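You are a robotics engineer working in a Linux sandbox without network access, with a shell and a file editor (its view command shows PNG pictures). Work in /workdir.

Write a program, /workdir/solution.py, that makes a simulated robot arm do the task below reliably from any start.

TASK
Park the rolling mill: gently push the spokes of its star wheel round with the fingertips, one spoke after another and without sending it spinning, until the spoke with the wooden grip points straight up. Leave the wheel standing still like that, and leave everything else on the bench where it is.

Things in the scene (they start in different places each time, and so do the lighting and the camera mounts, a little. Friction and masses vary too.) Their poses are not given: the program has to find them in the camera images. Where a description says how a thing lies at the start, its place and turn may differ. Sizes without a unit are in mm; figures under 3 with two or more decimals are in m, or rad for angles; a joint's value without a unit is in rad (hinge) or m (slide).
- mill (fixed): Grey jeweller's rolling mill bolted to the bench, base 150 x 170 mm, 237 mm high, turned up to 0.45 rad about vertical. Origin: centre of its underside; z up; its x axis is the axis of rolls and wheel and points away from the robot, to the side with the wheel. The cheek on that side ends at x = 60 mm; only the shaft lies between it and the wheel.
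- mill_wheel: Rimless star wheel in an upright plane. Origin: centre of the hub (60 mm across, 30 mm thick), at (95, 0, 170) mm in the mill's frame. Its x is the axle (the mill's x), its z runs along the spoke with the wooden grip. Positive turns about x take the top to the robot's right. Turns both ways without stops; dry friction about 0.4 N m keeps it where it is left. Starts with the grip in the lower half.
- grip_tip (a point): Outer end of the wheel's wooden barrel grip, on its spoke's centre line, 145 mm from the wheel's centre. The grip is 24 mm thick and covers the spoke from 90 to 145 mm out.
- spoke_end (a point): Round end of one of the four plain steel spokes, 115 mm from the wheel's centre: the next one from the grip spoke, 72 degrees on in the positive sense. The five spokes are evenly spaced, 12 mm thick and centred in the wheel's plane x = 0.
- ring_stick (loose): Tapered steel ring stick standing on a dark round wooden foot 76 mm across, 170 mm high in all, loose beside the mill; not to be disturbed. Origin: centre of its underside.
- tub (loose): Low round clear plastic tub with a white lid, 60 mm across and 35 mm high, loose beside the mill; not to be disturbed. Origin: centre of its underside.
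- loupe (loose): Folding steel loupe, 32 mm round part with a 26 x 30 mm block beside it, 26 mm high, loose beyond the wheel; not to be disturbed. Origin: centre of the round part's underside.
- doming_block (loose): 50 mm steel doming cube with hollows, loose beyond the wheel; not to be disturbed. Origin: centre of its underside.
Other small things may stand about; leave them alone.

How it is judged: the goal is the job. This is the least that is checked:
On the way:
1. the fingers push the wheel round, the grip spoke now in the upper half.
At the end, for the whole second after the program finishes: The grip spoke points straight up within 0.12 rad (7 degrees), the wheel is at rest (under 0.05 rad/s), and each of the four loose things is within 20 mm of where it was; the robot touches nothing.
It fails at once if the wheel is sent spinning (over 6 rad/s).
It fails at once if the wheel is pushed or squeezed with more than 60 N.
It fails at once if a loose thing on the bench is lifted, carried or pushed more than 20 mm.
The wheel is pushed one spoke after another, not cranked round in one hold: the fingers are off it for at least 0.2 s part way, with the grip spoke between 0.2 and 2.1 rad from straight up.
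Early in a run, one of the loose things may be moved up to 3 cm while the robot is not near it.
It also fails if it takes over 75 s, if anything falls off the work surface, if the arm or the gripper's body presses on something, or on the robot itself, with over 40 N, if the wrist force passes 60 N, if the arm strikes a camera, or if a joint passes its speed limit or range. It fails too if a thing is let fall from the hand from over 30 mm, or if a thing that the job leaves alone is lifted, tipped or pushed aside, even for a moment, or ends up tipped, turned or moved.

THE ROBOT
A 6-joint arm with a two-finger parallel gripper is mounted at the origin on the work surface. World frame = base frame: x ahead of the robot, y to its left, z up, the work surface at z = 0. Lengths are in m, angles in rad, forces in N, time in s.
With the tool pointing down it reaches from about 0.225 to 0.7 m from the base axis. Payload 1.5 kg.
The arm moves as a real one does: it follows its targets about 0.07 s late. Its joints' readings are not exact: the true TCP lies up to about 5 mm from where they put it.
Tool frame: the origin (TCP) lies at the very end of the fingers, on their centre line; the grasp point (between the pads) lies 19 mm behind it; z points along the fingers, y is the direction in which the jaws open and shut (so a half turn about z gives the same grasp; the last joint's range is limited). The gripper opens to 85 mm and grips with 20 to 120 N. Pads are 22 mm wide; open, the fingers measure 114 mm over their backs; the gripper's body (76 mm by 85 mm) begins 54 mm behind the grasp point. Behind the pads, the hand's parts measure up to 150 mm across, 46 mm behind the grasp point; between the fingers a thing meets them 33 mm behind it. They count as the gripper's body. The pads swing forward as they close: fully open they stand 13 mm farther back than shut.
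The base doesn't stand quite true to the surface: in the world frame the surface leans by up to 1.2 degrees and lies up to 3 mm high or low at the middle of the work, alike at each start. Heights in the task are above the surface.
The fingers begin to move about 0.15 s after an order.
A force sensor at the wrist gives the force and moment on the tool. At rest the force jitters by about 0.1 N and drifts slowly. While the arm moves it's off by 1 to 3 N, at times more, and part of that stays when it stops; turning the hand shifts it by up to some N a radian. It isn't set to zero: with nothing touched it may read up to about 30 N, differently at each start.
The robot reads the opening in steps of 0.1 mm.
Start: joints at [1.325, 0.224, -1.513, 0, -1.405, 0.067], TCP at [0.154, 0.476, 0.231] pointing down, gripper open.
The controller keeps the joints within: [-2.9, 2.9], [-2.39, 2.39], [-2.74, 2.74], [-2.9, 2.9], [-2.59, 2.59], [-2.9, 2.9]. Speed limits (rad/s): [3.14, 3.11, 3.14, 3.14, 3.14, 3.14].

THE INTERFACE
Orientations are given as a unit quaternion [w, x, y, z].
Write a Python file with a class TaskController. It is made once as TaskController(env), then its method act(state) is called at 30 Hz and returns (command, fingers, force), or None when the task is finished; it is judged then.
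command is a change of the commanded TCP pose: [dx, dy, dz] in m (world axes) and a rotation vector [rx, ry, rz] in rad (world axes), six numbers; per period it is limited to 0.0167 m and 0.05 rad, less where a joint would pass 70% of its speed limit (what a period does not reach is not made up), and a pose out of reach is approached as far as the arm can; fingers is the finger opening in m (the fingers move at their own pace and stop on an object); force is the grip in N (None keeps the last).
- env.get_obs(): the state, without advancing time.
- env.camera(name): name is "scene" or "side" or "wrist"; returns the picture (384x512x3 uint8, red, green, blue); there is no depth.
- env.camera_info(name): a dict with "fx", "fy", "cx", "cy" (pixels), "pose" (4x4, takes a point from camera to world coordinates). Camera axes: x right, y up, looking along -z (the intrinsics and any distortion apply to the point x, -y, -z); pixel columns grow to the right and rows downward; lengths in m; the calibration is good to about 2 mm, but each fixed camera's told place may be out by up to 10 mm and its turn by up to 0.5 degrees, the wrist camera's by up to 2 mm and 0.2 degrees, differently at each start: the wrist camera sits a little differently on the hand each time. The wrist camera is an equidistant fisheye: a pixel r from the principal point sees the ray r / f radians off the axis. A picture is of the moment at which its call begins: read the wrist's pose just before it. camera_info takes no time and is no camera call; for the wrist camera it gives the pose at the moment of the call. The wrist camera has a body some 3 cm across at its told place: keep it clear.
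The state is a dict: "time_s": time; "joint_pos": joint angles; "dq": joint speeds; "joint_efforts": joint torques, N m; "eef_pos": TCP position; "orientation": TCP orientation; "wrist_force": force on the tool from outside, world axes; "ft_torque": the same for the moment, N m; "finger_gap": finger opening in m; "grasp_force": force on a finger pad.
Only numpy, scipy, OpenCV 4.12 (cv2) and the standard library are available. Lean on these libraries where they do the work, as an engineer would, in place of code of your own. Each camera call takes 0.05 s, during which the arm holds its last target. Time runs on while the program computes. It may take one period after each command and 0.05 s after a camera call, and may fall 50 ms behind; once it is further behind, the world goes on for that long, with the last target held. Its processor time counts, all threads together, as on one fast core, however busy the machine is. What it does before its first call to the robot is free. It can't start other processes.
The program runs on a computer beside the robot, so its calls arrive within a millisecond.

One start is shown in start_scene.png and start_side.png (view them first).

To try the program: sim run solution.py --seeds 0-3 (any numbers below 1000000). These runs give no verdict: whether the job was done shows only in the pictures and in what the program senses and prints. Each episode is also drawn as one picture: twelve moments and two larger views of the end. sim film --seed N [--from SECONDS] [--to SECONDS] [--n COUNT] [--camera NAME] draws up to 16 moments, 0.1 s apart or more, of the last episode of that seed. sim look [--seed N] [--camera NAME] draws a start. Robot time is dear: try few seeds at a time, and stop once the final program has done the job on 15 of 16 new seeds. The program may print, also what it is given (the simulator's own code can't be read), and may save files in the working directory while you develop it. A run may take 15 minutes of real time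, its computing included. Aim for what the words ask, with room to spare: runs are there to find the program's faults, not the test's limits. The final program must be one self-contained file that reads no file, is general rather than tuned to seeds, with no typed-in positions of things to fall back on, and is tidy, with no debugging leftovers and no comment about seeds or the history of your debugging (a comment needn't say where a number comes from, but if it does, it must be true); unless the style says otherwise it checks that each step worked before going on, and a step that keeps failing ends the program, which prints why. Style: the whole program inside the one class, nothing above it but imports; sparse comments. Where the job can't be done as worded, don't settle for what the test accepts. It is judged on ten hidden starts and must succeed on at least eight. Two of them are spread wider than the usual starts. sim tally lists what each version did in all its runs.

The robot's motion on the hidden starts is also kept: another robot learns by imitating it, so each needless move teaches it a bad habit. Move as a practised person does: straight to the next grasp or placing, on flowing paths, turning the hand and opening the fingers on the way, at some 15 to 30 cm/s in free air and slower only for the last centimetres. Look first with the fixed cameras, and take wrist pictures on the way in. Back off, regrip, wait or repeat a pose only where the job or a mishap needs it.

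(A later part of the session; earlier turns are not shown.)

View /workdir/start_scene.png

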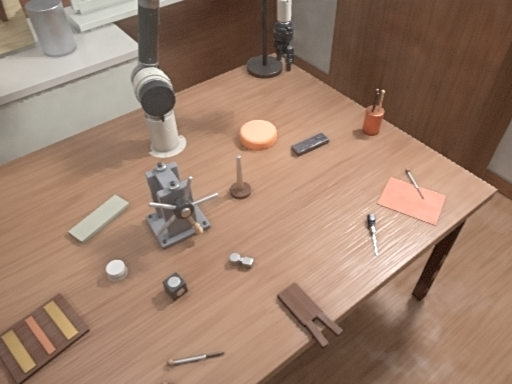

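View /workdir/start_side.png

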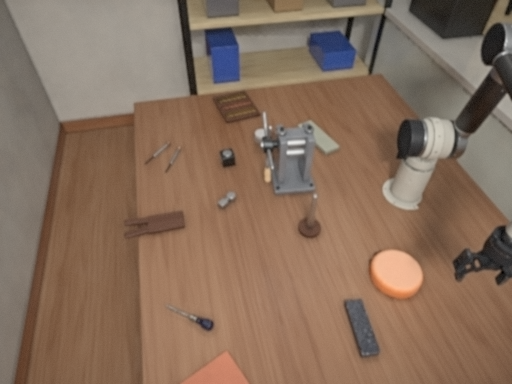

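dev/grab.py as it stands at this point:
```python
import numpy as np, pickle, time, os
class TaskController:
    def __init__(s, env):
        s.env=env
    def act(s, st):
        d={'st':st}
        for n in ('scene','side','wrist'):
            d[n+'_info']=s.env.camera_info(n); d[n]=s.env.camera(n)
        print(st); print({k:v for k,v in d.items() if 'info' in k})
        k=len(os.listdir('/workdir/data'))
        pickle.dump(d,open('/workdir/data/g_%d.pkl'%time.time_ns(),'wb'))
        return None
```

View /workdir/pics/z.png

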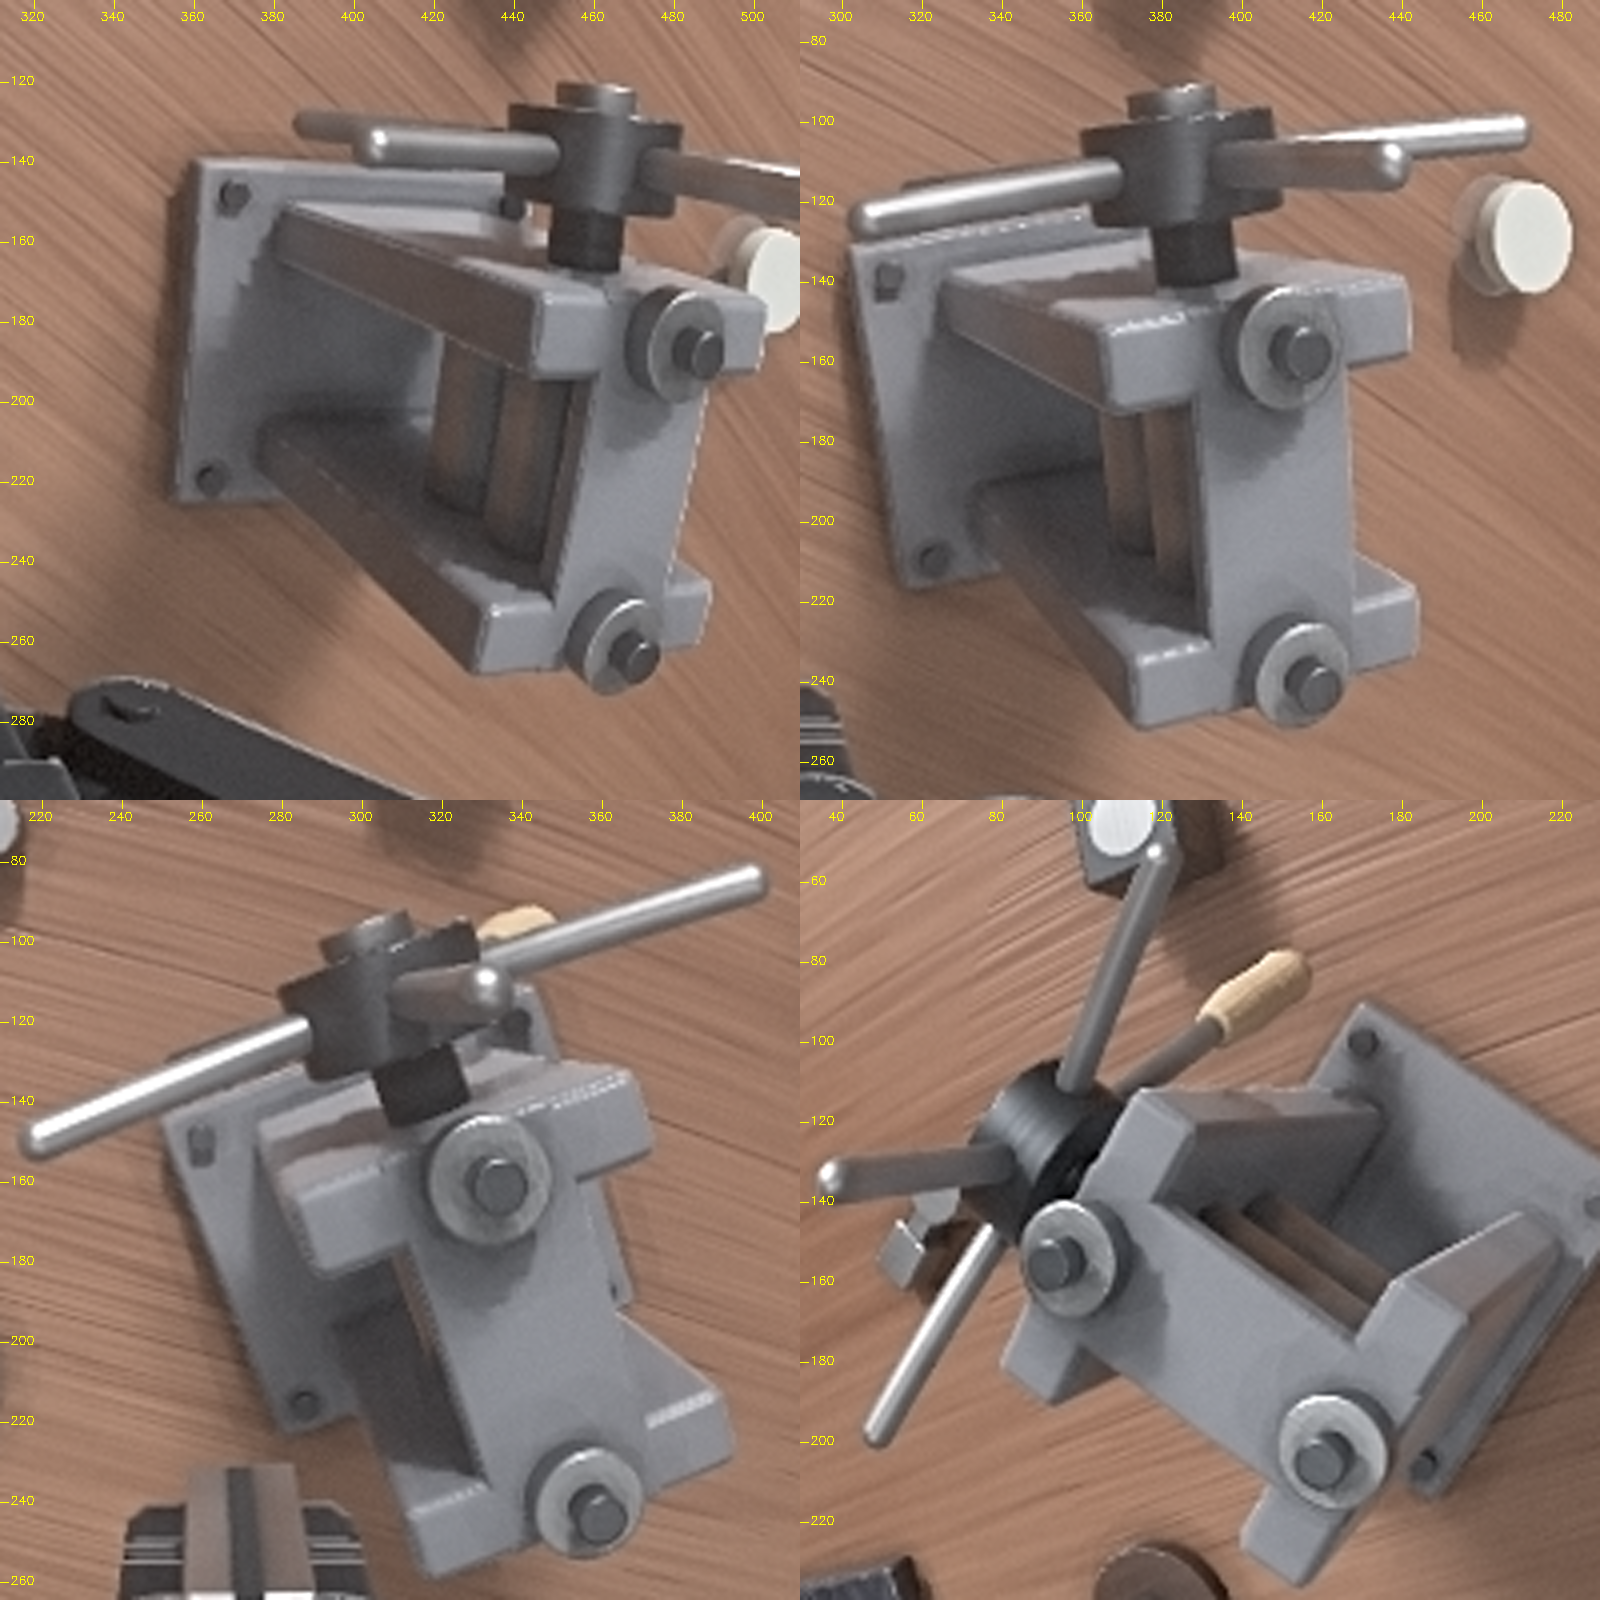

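```bash
cd /workdir; cat > dev/tri.py <<'E'
import pickle,glob,cv2,numpy as np
np.set_printoptions(precision=4,suppress=True)
fs=sorted(glob.glob('data/f_*'))
w=[s for s in pickle.load(open(fs[0],'rb'))[0] if s[0]=='wrist']
V=[(w[1],312,100,0,0),(w[2],290,70,800,0),(w[3],210,65,0,800),(w[7],30,40,800,800)]
def ray(v,X,Y):
    s,x0,y0,ox,oy=V[v]; i=s[1]
    u=np.array([x0+(X-ox)/4-.5-i['cx'],y0+(Y-oy)/4-.5-i['cy']])/i['fx']; r=np.linalg.norm(u)
    d=np.r_[u/r*np.sin(r),np.cos(r)]*[1,-1,-1]
    return i['pose'][:3,3],i['pose'][:3,:3]@d
def tri(o):
    A=0;b=0;rs=[ray(*x) for x in o]
    for c,d in rs: M=np.eye(3)-np.outer(d,d);A=A+M;b=b+M@c
    p=np.linalg.solve(A,b); return p,[np.linalg.norm(np.cross(p-c,d))*1e3 for c,d in rs]
P={'s1':[(0,704,354),(1,1306,352),(2,500,1187),(3,1050,1265)],
's2':[(0,638,658),(1,1317,686),(2,600,1517),(3,1320,1465)],
'd1':[(0,690,346),(1,1292,346),(2,492,1178),(3,1066,1258)],
'c_f_l_out':[(0,540,290),(1,1105,322),(2,290,1192),(3,1000,1362)],
'c_f_l_in':[(0,535,378),(1,1113,412),(2,322,1275),(3,1050,1402)],
'c_f_r_out':[(0,766,298),(1,1408,275),(2,636,1070),(3,1145,1090)],
'c_b_l_out':[(0,478,674),(1,1141,728),(2,430,1580),(3,1298,1587)],
'c_b_r_out':[(0,706,644),(1,1420,652),(2,736,1470),(3,1466,1318)],
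'br_l':[(0,556,600),(1,1212,640),(2,490,1480)],
'base_fl':[(0,200,160),(1,852,245),(2,165,1118)],
'base_bl':[(0,180,500),(1,910,588),(2,290,1432)],
'base_fr':[(2,530,985),(3,1365,1003)],
'tipA':[(0,374,146),(1,866,217),(2,36,1142),(3,877,1436)],
'tipB':[(1,1392,164),(2,489,990),(3,835,1180)],
'tipC':[(1,1518,128),(2,752,882),(3,1160,858)]}
Q={k:tri(v) for k,v in P.items()}
o=(Q['s1'][0]+Q['s2'][0])/2; ex=Q['s1'][0]-Q['s2'][0]; y=np.arctan2(ex[1],ex[0]); print(o,y)
Rz=np.array([[np.cos(y),-np.sin(y),0],[np.sin(y),np.cos(y),0],[0,0,1]])
for k,(p,e) in Q.items(): print(k,(Rz.T@(p-o*[1,1,0])*1e3).round(1),np.round(e,1))
sh,log=pickle.load(open(fs[0],'rb'))
for st,p in log[::6]: print(st['time_s'],((st['eef_pos']-p)*1e3).round(1),st['wrist_force'].round(1))
E
python3 dev/tri.py
```

```text
[0.4451 0.0202 0.2366] 0.6467749569037049
s1 [ 46.5  -0.  235.9] [0.6 0.4 0.6 0.5]
s2 [-46.5   0.  237.4] [0.5 0.5 0.6 1.1]
d1 [ 46.8  -0.6 227.7] [0.3 0.2 0.2 0.6]
c_f_l_out [ 58.2  47.1 213.2] [0.5 1.  0.2 0.9]
c_f_l_in [ 35.3  47.  215.7] [0.9 0.5 0.5 0.7]
c_f_r_out [ 56.9 -49.1 211.2] [1.4 0.9 0.9 2. ]
c_b_l_out [-57.4  47.  217.7] [0.5 0.5 0.4 0.6]
c_b_r_out [-57.3 -48.1 218.8] [1.6 1.7 3.2 1. ]
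br_l [-35.   22.8 216.5] [0.4 0.5 0.3]
base_fl [69.3 83.  14.4] [0.3 0.9 0.6]
base_bl [-78.   82.1  22. ] [0.5 1.  0.5]
base_fr [ 68.2 -79.6  17.2] [0.4 0.4]
tipA [ 93.5 103.2 208.2] [0.5 1.  0.2 1.3]
tipB [ 94.9  -3.  280.3] [0.1 0.4 0.4]
tipC [  93.8 -103.3  202.6] [0.8 0.4 0.5]
0.0 [-0.2  0.2 -0.2] [  1.6 -10.   -4.6]
0.3 [-6.3  9.2 -5.7] [ 1.1 -9.4 -5. ]
0.5 [-10.5  14.1  -8.9] [ 1.2 -9.1 -4.3]
0.7 [-13.8  18.3 -10.5] [ 1.3 -9.9 -5.5]
0.9 [-16.8  22.   -9.9] [ 0.8 -9.8 -4.5]
1.1 [-19.7  23.3  -9.8] [ -0.3 -10.2  -4.4]
1.35 [-22.   24.2  -9.2] [-0.4 -9.8 -4.5]
1.6 [-19.8  20.9  -2.3] [-2.2 -7.6 -5.5]
1.8 [-22.   23.2  -0.2] [-1.1 -9.9 -3.5]
2.05 [-20.7  21.5   1.4] [ -0.9 -10.2  -4.2]
2.3 [-18.   18.3   1.8] [-1.  -9.6 -4.4]
2.55 [-11.4  11.5   1.4] [-2.  -9.1 -5.3]
2.75 [-7.9  8.   2. ] [ -1.3 -10.6  -3.9]
3.0 [-1.3  1.2  1.2] [ -1.8 -10.5  -4.4]
3.2 [-0.1  0.2  0.6] [-1.6 -9.8 -4.4]
3.45 [6.6 5.7 0.1] [-1.2 -9.1 -4.3]
3.65 [11.4 11.5 -1.7] [-1.5 -9.6 -5.4]
3.85 [14.3 14.2 -1.1] [-1.4 -9.3 -5.2]
4.05 [13.7 13.9 -0.7] [-2.  -9.1 -4.3]
4.25 [10.3 10.4 -0.1] [ -2.4 -10.3  -4.8]
4.45 [3.6 3.6 0.6] [-2.8 -9.9 -4.3]
4.65 [-0.3  0.   0.9] [-2.3 -9.4 -4.4]
4.9 [-4.2 -1.4  1.3] [-2.4 -9.3 -4.5]
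5.1 [-18.2  -6.2   2.2] [-2.8 -9.2 -4.6]
5.3 [-23.9  -8.4   2.8] [ -2.8 -10.1  -4.3]
5.5 [-22.5  -9.2   2.9] [ -1.9 -10.3  -4.5]
5.7 [-18.1  -7.8   2.3] [ -2.  -10.1  -5.1]
5.9 [-8.4 -4.5  0.7] [-1.7 -9.4 -4.7]
6.1 [ 1.8 -0.8 -1.3] [-1.3 -9.8 -4.6]
```

```bash
cd /workdir; rm data/g_*; sed -i '/print/d' dev/grab.py; for s in $(seq 0 23); do sim run dev/grab.py --seeds $s >/dev/null; mv data/g_1*.pkl data/s_$(printf %02d $s).pkl; done; ls data; python3 - <<'E'
import pickle,glob,cv2,numpy as np
o=[]
for f in sorted(glob.glob('data/s_*'))[::3]:
    d=pickle.load(open(f,'rb')); r=[]
    for n in ('scene','side'):
        im=cv2.GaussianBlur(d[n].astype(np.float32),(0,0),.7)+8
        w=np.log(im[...,0]/im[...,2]); y=np.log(im[...,1])-(.45*np.log(im[...,0])+.55*np.log(im[...,2]))
        sl=(slice(110,310),slice(110,330)) if n=='scene' else (slice(70,270),slice(160,380))
        r+= [d[n][sl][...,::-1]]+[cv2.cvtColor(np.clip(a[sl],0,255).astype(np.uint8),cv2.COLOR_GRAY2BGR) for a in (w*300+50,y*1200+128)]
    o.append(np.hstack(r))
cv2.imwrite('pics/c.png',np.vstack(o))
E
```

View /workdir/pics/c.png

```text
f_1799213739035606826.pkl
f_1799213739208087271.pkl
s_00.pkl
s_01.pkl
s_02.pkl
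s_03.pkl
s_04.pkl
s_05.pkl
s_06.pkl
s_07.pkl
s_08.pkl
s_09.pkl
s_10.pkl
s_11.pkl
s_12.pkl
s_13.pkl
s_14.pkl
s_15.pkl
s_16.pkl
s_17.pkl
s_18.pkl
s_19.pkl
s_20.pkl
s_21.pkl
s_22.pkl
s_23.pkl
```

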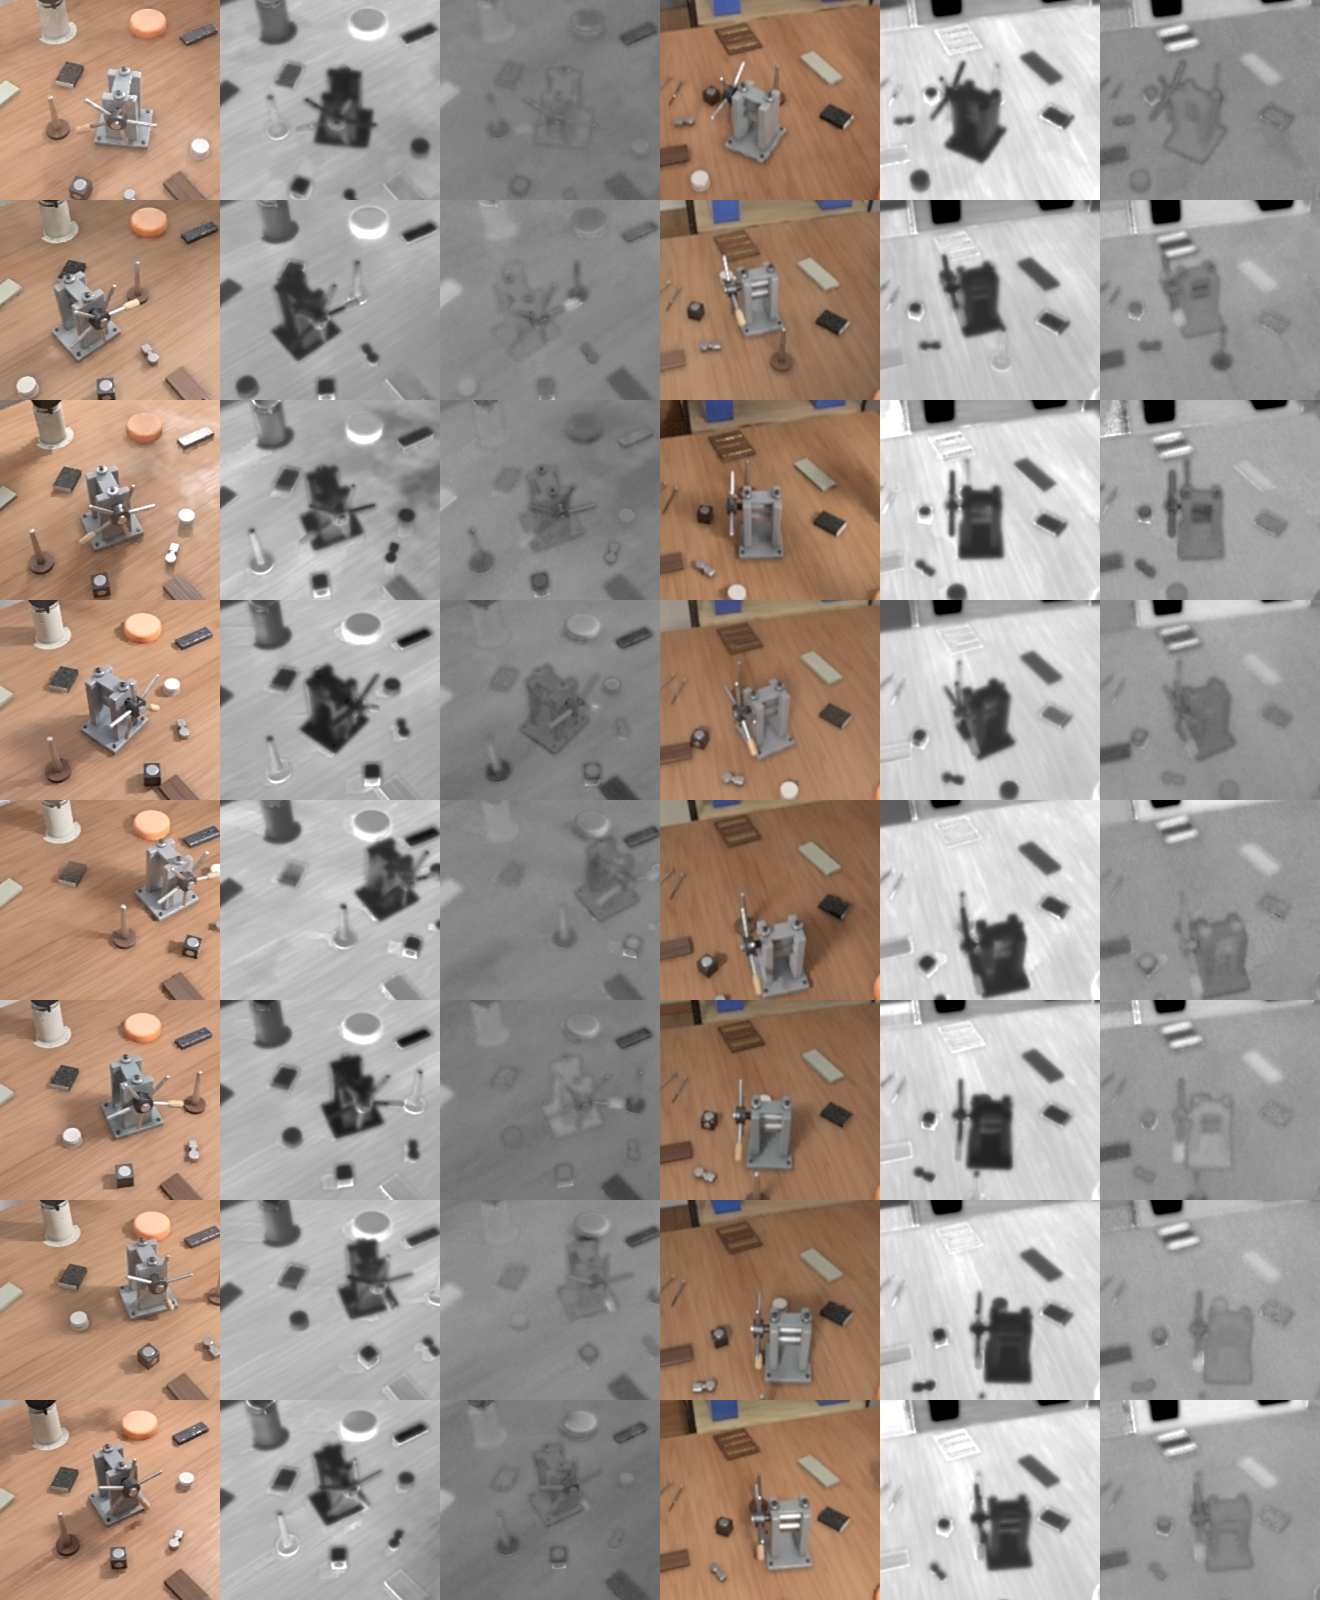

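```bash
cd /workdir; cat > dev/perc.py <<'E'
import itertools

import cv2
import numpy as np
from scipy.spatial.transform import Rotation


class TaskController:
    """Parks the mill's star wheel, grip up, by stroking its upper spokes with the shut fingers.

    The mill's state is [hub x, y, z, yaw, pitch, roll, wheel angle]; shapes are in the
    mill's axes with the hub as origin.
    """

    HUB = np.array([0.095, 0.0, 0.170])
    BOXES = np.array([
        [[-75, -85, 0], [75, 85, 16]],
        [[35, -50, 16], [60, 50, 215]],
        [[-60, -50, 16], [-35, 50, 215]],
        [[-35, -24, 195], [35, 24, 215]],
        [[-35, -16, 120], [35, 16, 186]],
        [[34, -13, 215], [60, 13, 229]],
        [[-60, -13, 215], [-34, 13, 229]],
        [[60, -11, 159], [80, 11, 181]],
        [[80, -26, 144], [110, 26, 196]],
    ]) / 1000 - HUB
    PITCH = 2 * np.pi / 5
    SPOKE_END, SPOKE_RADIUS = 0.115, 0.006
    GRIP_START, GRIP_END, GRIP_RADIUS = 0.090, 0.145, 0.012

    def __init__(self, env):
        cv2.setNumThreads(1)
        self.env = env
        self.body_edges = self.box_edges(self.BOXES[:4])
        self.grip_votes = np.zeros(5)

    # Geometry and cameras

    @staticmethod
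    def box_edges(boxes):
        points, tangents = [], []
        for box, axis in itertools.product(boxes, range(3)):
            along = np.arange(box[0, axis] + 0.006, box[1, axis] - 0.004, 0.012)
            for corner in itertools.product(*np.delete(box, axis, 1).T):
                points += [np.insert(corner, axis, a) for a in along]
                tangents += [np.eye(3)[axis]] * len(along)
        return np.array(points), np.array(tangents)

    @staticmethod
    def axes(mill):
        return Rotation.from_euler("ZYX", mill[3:6]).as_matrix()

    @staticmethod
    def radial(angle):
        return np.stack([0 * angle, -np.sin(angle), np.cos(angle)], -1)

    @staticmethod
    def unit(v):
        return v / (np.linalg.norm(v, axis=-1, keepdims=True) + 1e-12)

    @staticmethod
    def sample(image, pixels):
        flat = pixels.reshape(-1, pixels.shape[-2], 2).astype(np.float32)
        values = cv2.remap(image, flat, None, cv2.INTER_LINEAR)
        return values.reshape(pixels.shape[:-1] + image.shape[2:])

    def photograph(self, name):
        view = dict(self.env.camera_info(name), wrist=name == "wrist", shift=np.zeros(2))
        picture = self.env.camera(name).astype(np.float32)
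        log = cv2.log(cv2.GaussianBlur(picture, (0, 0), 0.7) + 8)
        # Brightness, warmth (bench against steel) and yellowness (grip against bench).
        mix = np.float32([[0.3, 0.5, 0.2], [1, 0, -1], [-0.45, 1, -0.55]])
        view["colour"] = cv2.transform(log, mix)
        weighted = cv2.transform(view["colour"], np.diag(np.float32([1, 2, 5])) / 8)
        view["slopes"] = [cv2.Sobel(weighted, -1, 1, 0), cv2.Sobel(weighted, -1, 0, 1)]
        view["bench"] = np.median(view["colour"][40:260:6, 100:412:6], axis=(0, 1))
        return view

    @staticmethod
    def project(view, points):
        p = (points - view["pose"][:3, 3]) @ view["pose"][:3, :3] * [1, -1, -1]
        if view["wrist"]:
            r = np.hypot(p[..., :1], p[..., 1:2]) + 1e-12
            flat = p[..., :2] / r * np.arctan2(r, p[..., 2:])
        else:
            flat = p[..., :2] / p[..., 2:]
        return flat * [view["fx"], view["fy"]] + [view["cx"], view["cy"]] + view["shift"]

    def pixels(self, view, mill, points):
        return self.project(view, points @ self.axes(mill).T + mill[:3])

    def eye(self, view, mill):
        return (view["pose"][:3, 3] - mill[:3]) @ self.axes(mill)

    def visible(self, view, mill, points, spokes_hide=True):
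        """Which points lie in the picture, hidden neither by the mill nor by the hand."""
        col, row = self.pixels(view, mill, points).T
        seen = (col > 5) & (col < 506) & (row > 5) & (row < 378)
        if view["wrist"]:
            seen &= row < 218 + 0.42 * np.maximum(np.abs(col - 274) - 40, 0)
        ray = self.unit(self.eye(view, mill) - points) + 1e-9
        shrunk = self.BOXES + np.array([[0.001], [-0.001]])
        t = (shrunk[:, :, None] - points) / ray
        near, far = np.minimum(t[:, 0], t[:, 1]).max(-1), np.maximum(t[:, 0], t[:, 1]).min(-1)
        seen &= ~(far > np.maximum(near, 0)).any(0)
        if spokes_hide:
            spoke = self.radial(mill[6] + self.PITCH * np.arange(5))
            cos, ahead = spoke @ ray.T, (points * ray).sum(1)
            r = np.clip((spoke @ points.T - cos * ahead) / (1 - cos ** 2 + 1e-9), 0.03, 0.115)
            t = r * cos - ahead
            miss = np.linalg.norm(points + t[..., None] * ray - r[..., None] * spoke[:, None], axis=2)
            seen &= ~((miss < 0.008) & (t > 0.015)).any(0)
        return seen

    def rod_edges(self, eye, axis, centres, radii):
        side = self.unit(np.cross(axis, eye - centres)) * radii
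        points = np.concatenate([centres + side, centres - side], -2)
        return points, np.broadcast_to(axis, points.shape)

    def spoke_edges(self, eye, angles, grip):
        """Outline points and tangents of a plain or gripped spoke at each of the angles."""
        axis = self.radial(angles)[:, None]
        r = np.linspace(0.038, 0.108, 11)
        radii = np.full(11, self.SPOKE_RADIUS)
        cap, cap_radius = self.SPOKE_END - self.SPOKE_RADIUS, self.SPOKE_RADIUS
        if grip:
            r = np.r_[np.linspace(0.038, 0.084, 6), np.linspace(0.105, 0.133, 5)]
            radii[6:] = self.GRIP_RADIUS
            cap, cap_radius = self.GRIP_END - 0.010, 0.010
        points, tangents = self.rod_edges(eye, axis, axis * r[:, None], radii[:, None])
        sight = self.unit(eye - axis * cap)
        side = self.unit(np.cross(axis, sight))
        turn = np.linspace(-0.8, 0.8, 5)[:, None]
        out = np.cos(turn) * np.cross(sight, side) + np.sin(turn) * side
        return (np.concatenate([points, axis * cap + cap_radius * out], 1),
                np.concatenate([tangents, np.cross(out, sight)], 1))

    def hub_edges(self, eye):
        axle = np.array([1.0, 0, 0])
        rim = self.radial(np.linspace(0, 2 * np.pi, 20, endpoint=False))
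        parts = [self.rod_edges(eye, axle, np.outer([-0.01, -0.003, 0.003, 0.01], axle), 0.03)]
        for x in (-0.015, 0.015):
            shown = rim[(rim @ eye > 0.03) | (eye[0] / x > 1)]
            parts.append((0.03 * shown + x * axle, np.cross(axle, shown)))
        return [np.concatenate(p) for p in zip(*parts)]

    def outline(self, view, mill, spokes):
        """Visible model edges: points, tangents and whether each turns with the wheel."""
        eye = self.eye(view, mill)
        parts = [self.body_edges, self.hub_edges(eye)]
        still = sum(len(p[0]) for p in parts)
        if spokes:
            angles = mill[6] + self.PITCH * np.arange(5)
            for some, grip in ((angles[:1], True), (angles[1:], False)):
                parts.append([a.reshape(-1, 3) for a in self.spoke_edges(eye, some, grip)])
        points, tangents = (np.concatenate(p) for p in zip(*parts))
        seen = self.visible(view, mill, points, spokes)
        return points[seen], tangents[seen], (np.arange(len(points)) >= still)[seen]

    def image_edges(self, view, mill, points, tangents):
        pixels = self.pixels(view, mill, points)
        along = self.unit(self.pixels(view, mill, points + 1e-3 * tangents) - pixels)
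        return pixels, along[..., ::-1] * [-1, 1]

    def contrast(self, view, pixels, normals):
        """Strength, 0 to 1, of the picture's edge across the normals."""
        dx, dy = (self.sample(slope, pixels) for slope in view["slopes"])
        normals = normals.astype(np.float32)
        across = dx * normals[..., :1] + dy * normals[..., 1:]
        strength = np.sqrt(np.einsum("...i,...i", across, across))
        return strength / (strength + 0.15)

    # Finding and following the mill

    def fit(self, views, mill, prior, cover, reaches, spokes=True):
        """Edge-based pose update; each view may be shifted by its calibration error."""
        mill, size = mill.copy(), 7 + 2 * len(views)
        slack = np.repeat([1.5 if v["wrist"] else 4.0 for v in views], 2)
        for n, reach in enumerate(reaches):
            if n % 2 == 0:
                outlines, drawn_at = [self.outline(v, mill, spokes) for v in views], mill[6]
            info = np.diag(np.r_[np.zeros(7), slack ** -2])
            info[:7, :7] = np.linalg.inv(cover)
            pull = info @ np.concatenate([prior - mill] + [-v["shift"] for v in views])
            matched = []
            for i, (view, (points, tangents, turning)) in enumerate(zip(views, outlines)):
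                if len(points) < 30:
                    continue
                turn = Rotation.from_rotvec(np.outer(turning, [mill[6] - drawn_at, 0, 0]))
                points, tangents = turn.apply(points), turn.apply(tangents)
                pixels, normals = self.image_edges(view, mill, points, tangents)
                steps = np.arange(-reach, reach + 0.1, 0.5)
                found = self.contrast(view, pixels + steps[:, None, None] * normals, normals)
                best = np.argmax(found * np.exp(-0.4 * (steps / reach) ** 2)[:, None], 0)
                error, strength = steps[best], found[best, np.arange(len(best))]
                moved = [self.pixels(view, mill + 1e-5 * e, points) for e in np.eye(7)[:6]]
                swing = np.cross([1, 0, 0], points) * turning[:, None]
                moved.append(self.pixels(view, mill, points + 1e-5 * swing))
                jacobian = np.zeros((len(points), size))
                jacobian[:, :7] = ((np.array(moved) - pixels) * normals).sum(2).T / 1e-5
                jacobian[:, 7 + 2 * i:9 + 2 * i] = normals
                weight = strength * (1 - (error / (reach + 0.5)) ** 2) * np.where(turning, 0.6, 0.2)
                info += jacobian.T * weight @ jacobian
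                pull += jacobian.T @ (weight * error)
                matched.append(((np.abs(error) <= 1) & (strength > 0.3))[turning == spokes])
            step = np.linalg.solve(info, pull)
            mill += step[:7]
            for view, shift in zip(views, step[7:].reshape(-1, 2)):
                view["shift"] = view["shift"] + shift
        matched = np.concatenate(matched + [np.zeros(10)])
        return mill, np.linalg.inv(info)[:7, :7], matched.mean()

    def best_angle(self, views, mill, angles):
        """The angle at which five plain spokes best match the pictures' edges."""
        score = np.zeros(len(angles))
        for view in views:
            spokes = (angles[:, None] + self.PITCH * np.arange(5)).ravel()
            points, tangents = self.spoke_edges(self.eye(view, mill), spokes, False)
            found = self.contrast(view, *self.image_edges(view, mill, points, tangents))
            seen = self.visible(view, mill, points[:, [2, 8, 24]].reshape(-1, 3), False).reshape(-1, 3)
            seen = seen[:, np.r_[[0] * 5, [1] * 6, [0] * 5, [1] * 6, [2] * 5]]
            score += ((found - 0.25) * seen).reshape(len(angles), -1).sum(1)
        return angles[np.argmax(score)]

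    def woodenness(self, view, mill):
        """For each spoke, how much its outer part looks like the wooden grip."""
        r = np.linspace(0.099, 0.137, 8)
        points = self.radial(mill[6] + self.PITCH * np.arange(5))[:, None] * r[:, None]
        seen = self.visible(view, mill, points.reshape(-1, 3)).reshape(5, -1)
        colour = self.sample(view["colour"], self.pixels(view, mill, points))
        warm = np.clip(colour[..., 1] / view["bench"][1] * 4 - 1.5, 0, 1)
        yellow = np.clip((colour[..., 2] - view["bench"][2]) / 0.03, 0, 1)
        steel = (1 - warm) * (r < self.SPOKE_END - 0.003)
        return ((warm * yellow - steel) * seen).mean(1)

    def standing_at(self, x, y, yaw):
        mill = np.array([x, y, 0, yaw, 0, 0, 0])
        mill[:3] += self.axes(mill) @ self.HUB
        return mill

    def match_silhouette(self, view, grey, mill):
        corners = np.array([list(itertools.product(*box.T)) for box in self.BOXES])
        pixels = self.pixels(view, mill, corners)
        low = np.floor(pixels.min((0, 1))).astype(int) - 6
        width, height = np.ceil(pixels.max((0, 1))).astype(int) + 6 - low
        shape = np.zeros((height, width), np.uint8)
        for box in ((pixels - low) * 16).astype(np.int32):
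            cv2.fillConvexPoly(shape, cv2.convexHull(box), 255, cv2.LINE_AA, 4)
        centre = low + (np.array([width, height]) - 1) / 2
        window = cv2.getRectSubPix(grey, (width + 32, height + 32), tuple(centre))
        match = cv2.matchTemplate(window, shape.astype(np.float32), cv2.TM_CCOEFF_NORMED)
        _, score, _, place = cv2.minMaxLoc(match)
        return score, np.array(place) - 16.0

    def locate(self):
        """Finds the mill and its wheel's angle with the two fixed cameras."""
        views = [self.photograph(name) for name in ("scene", "side")]
        greys = [np.clip(1.6 - 2 * v["colour"][..., 1] / v["bench"][1], 0, 1) for v in views]
        grid = np.mgrid[0.22:0.75:0.01, -0.4:0.4:0.01, 0.03:0.2:0.04].reshape(3, -1, 5).transpose(1, 2, 0)
        solid = np.minimum(*(self.sample(cv2.blur(g, (25, 25)), self.project(v, grid))
                             for v, g in zip(views, greys)))
        x, y, _ = grid[np.argmax(solid.sum(1)), 0]
        guesses = [self.standing_at(x, y, np.arctan2(y, x) + a) for a in np.linspace(-0.9, 0.9, 19)]
        matches = [[self.match_silhouette(v, g, m) for v, g in zip(views, greys)] for m in guesses]
        best = np.argmax([a[0] + b[0] for a, b in matches])
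        for view, (_, shift) in zip(views, matches[best]):
            view["shift"] = shift
        prior = guesses[best]
        cover = np.diag([0.05, 0.05, 0.003, 0.2, 0.01, 0.01, 1.0]) ** 2
        mill, _, _ = self.fit(views, prior, prior, cover, [3, 3, 2, 2], spokes=False)
        mill[6] = self.best_angle(views, mill, np.arange(0, self.PITCH, 0.03))
        votes = sum(self.woodenness(v, mill) for v in views)
        lower = np.cos(mill[6] + self.PITCH * np.arange(5)) < 0.2
        grip = np.argmax(np.where(lower, votes, -np.inf))
        prior[6] = mill[6] = mill[6] + self.PITCH * grip
        self.grip_votes = np.roll(votes, -grip)
        self.mill, self.cover, quality = self.fit(views, mill, prior, cover, [2, 2, 2])
        self.dbg = views, [m[0] for m in matches[best]], quality, np.roll(lower,-grip)
        return quality > 0.3
E
cat > dev/t1.py <<'E'
import pickle,glob,cv2,numpy as np,time,sys,importlib
sys.path[:0]=['dev','.']
TC=importlib.import_module(sys.argv[1]).TaskController
np.set_printoptions(precision=3,suppress=True,linewidth=200)
class E:
    def __init__(s,d): s.d=d
    def camera_info(s,n): return s.d[n+'_info']
    def camera(s,n): return s.d[n]
def draw(c,v,im,mill,half=55,sc=3):
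    p,t,tu=c.outline(v,mill,True); px=c.pixels(v,mill,p); ce=c.pixels(v,mill,np.array([-.04,0,-.04])).round()
    o=cv2.resize(cv2.getRectSubPix(np.ascontiguousarray(im[...,::-1]),(2*half+1,2*half+1),tuple(ce)),None,fx=sc,fy=sc,interpolation=cv2.INTER_CUBIC)
    for q,u in zip(px,tu): cv2.circle(o,tuple((((q-ce+half+.5)*sc-.5)*16).astype(int)),12,(255,0,0) if u else (0,255,0),-1,cv2.LINE_AA,4)
    return o
if __name__=='__main__':
  o=[]
  for f in sorted(glob.glob('data/s_*')):
    d=pickle.load(open(f,'rb')); c=TC(E(d)); t=time.process_time(); ok=c.locate(); t=time.process_time()-t
    v,m,q,lo=c.dbg
    print(f[-6:-4],ok,'%.2f'%t,c.mill,np.array(m),'%.2f'%q,c.grip_votes,lo*1,v[0]['shift'],v[1]['shift'])
    o.append(draw(c,v[0],d['scene'],c.mill,48,3))
  o=o[:24]
  cv2.imwrite('pics/o.png',np.vstack([np.hstack(o[i:i+6]) for i in range(0,24,6)]))
E
OMP_NUM_THREADS=1 python3 dev/t1.py perc
```

View /workdir/pics/o.png

```text
00 True 0.12 [ 0.631 -0.11   0.17  -0.762  0.003 -0.005  2.08 ] [0.922 0.907] 0.84 [ 0.426 -0.237 -0.746 -0.594 -0.684] [1 1 1 0 0] [-2.764 -1.548] [-0.895 -0.754]
01 True 0.10 [0.529 0.081 0.17  0.655 0.009 0.001 2.543] [0.923 0.904] 0.83 [ 1.8   -0.439 -0.505 -0.549 -0.735] [1 1 0 0 0] [-1.104  0.261] [ 1.474 -1.741]
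02 True 0.10 [ 0.53   0.024  0.169 -0.204  0.009  0.001  3.169] [0.887 0.884] 0.89 [ 0.413 -0.723 -0.535 -0.657 -0.33 ] [1 1 0 0 1] [-0.988 -3.451] [-1.285  2.133]
03 True 0.07 [ 0.616 -0.173  0.17   0.064  0.011  0.001  4.453] [0.879 0.869] 0.86 [ 1.653 -0.435 -0.73  -0.5    0.106] [1 0 0 1 1] [-1.032 -0.113] [ 1.067 -1.409]
04 True 0.09 [ 0.629 -0.026  0.17  -0.367  0.009 -0.002  4.354] [0.898 0.878] 0.83 [ 1.589 -0.5   -0.553 -0.352 -0.178] [1 0 0 1 1] [-2.05  -1.283] [-2.57  -0.106]
05 True 0.08 [ 0.599 -0.009  0.169 -0.448  0.002 -0.002  2.505] [0.879 0.908] 0.93 [ 0.795 -0.473 -0.683 -0.457 -0.615] [1 1 0 0 0] [-1.725  0.587] [-1.68   0.463]
06 True 0.10 [ 0.617 -0.086  0.17  -0.244  0.001 -0.     2.089] [0.812 0.884] 0.92 [ 0.542  0.    -0.75  -0.451 -0.619] [1 1 1 0 0] [-2.668  1.24 ] [-0.397 -1.267]
07 True 0.11 [ 0.587  0.029  0.17  -0.739  0.004 -0.006  2.185] [0.833 0.877] 0.77 [ 0.988 -0.268 -0.741 -0.605 -0.641] [1 1 1 0 0] [-1.665 -1.374] [-2.036 -1.867]
08 True 0.11 [0.547 0.173 0.169 0.274 0.008 0.    2.158] [0.879 0.837] 0.84 [ 0.683  0.    -0.714 -0.609 -0.75 ] [1 1 1 0 0] [2.389 2.515] [ 1.975 -3.31 ]
09 True 0.11 [ 0.628 -0.021  0.169  0.241  0.01   0.004  3.95 ] [0.911 0.902] 0.86 [ 0.68  -0.628 -0.628 -0.447 -0.375] [1 0 0 1 1] [-1.626 -0.7  ] [-1.878  1.743]
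10 True 0.10 [ 0.638 -0.089  0.17  -0.315  0.008 -0.001  4.123] [0.885 0.888] 0.85 [ 1.823 -0.515 -0.438 -0.39  -0.348] [1 0 0 1 1] [-0.666  1.335] [ 0.132 -0.398]
11 True 0.10 [ 0.501 -0.017  0.171 -0.586  0.006 -0.004  2.312] [0.857 0.907] 0.92 [ 0.368 -0.458 -0.5   -0.69  -0.556] [1 1 1 0 0] [-3.448 -1.098] [-3.289 -1.039]
12 True 0.10 [ 0.642  0.132  0.169 -0.016  0.013  0.002  4.365] [0.819 0.912] 0.90 [ 0.791 -0.66  -0.75  -0.75  -0.375] [1 0 0 1 1] [-0.938  1.378] [ 1.991 -0.443]
13 True 0.09 [ 0.566  0.089  0.17  -0.006  0.008  0.001  3.922] [0.937 0.903] 0.87 [ 1.581 -0.734 -0.596 -0.75  -0.432] [1 0 0 1 1] [0.234 0.574] [ 0.12  -1.701]
14 True 0.10 [0.687 0.101 0.169 0.358 0.011 0.001 4.239] [0.868 0.903] 0.91 [ 0.746 -0.57  -0.7   -0.75  -0.016] [1 0 0 1 1] [ 0.149 -2.679] [-1.911 -0.829]
15 True 0.09 [ 0.628 -0.008  0.17  -0.274  0.008  0.001  4.264] [0.914 0.871] 0.93 [ 1.672 -0.534 -0.653 -0.375 -0.251] [1 0 0 1 1] [0.006 1.413] [-0.284 -0.297]
16 True 0.10 [ 0.586  0.016  0.169 -0.012  0.008  0.004  2.576] [0.894 0.932] 0.88 [ 1.196 -0.241 -0.61  -0.232 -0.417] [1 1 0 0 0] [ 1.125 -0.901] [-1.772 -3.099]
17 True 0.10 [ 0.56  -0.135  0.169  0.093  0.01   0.001  3.043] [0.867 0.868] 0.89 [ 1.408 -0.627 -0.314 -0.579 -0.746] [1 1 0 0 1] [ 0.971 -0.207] [ 0.824 -1.816]
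18 True 0.10 [ 0.591  0.057  0.169 -0.303  0.008 -0.001  3.484] [0.887 0.865] 0.84 [ 1.376 -0.03  -0.311 -0.414 -0.375] [1 1 0 0 1] [0.06  1.804] [0.593 0.963]
19 True 0.10 [ 0.643  0.088  0.169 -0.439  0.009 -0.004  1.987] [0.734 0.858] 0.88 [ 0.772  0.079 -0.658 -0.317 -0.551] [1 1 1 0 0] [-2.517 -3.114] [-3.301 -0.216]
20 True 0.10 [ 0.528  0.09   0.17  -0.132  0.01   0.002  3.449] [0.884 0.863] 0.90 [ 1.87  -0.748 -0.511 -0.724 -0.375] [1 1 0 0 1] [-0.227 -0.474] [-0.834 -0.659]
21 True 0.10 [ 0.556 -0.008  0.169 -0.156  0.006  0.002  3.563] [0.832 0.89 ] 0.88 [ 0.734 -0.523 -0.327 -0.631 -0.375] [1 1 0 0 1] [ 0.393 -0.618] [-0.608  0.127]
22 True 0.10 [ 0.609 -0.084  0.169  0.348  0.005  0.007  2.332] [0.771 0.903] 0.78 [ 1.187 -0.27  -0.75  -0.371 -0.592] [1 1 1 0 0] [ 0.667 -1.111] [-1.828 -0.987]
23 True 0.10 [ 0.549  0.038  0.17  -0.075  0.01   0.001  3.553] [0.795 0.874] 0.91 [ 1.726 -0.673 -0.375 -0.721 -0.375] [1 1 0 0 1] [ 1.391 -0.975] [-1.445 -1.455]
```

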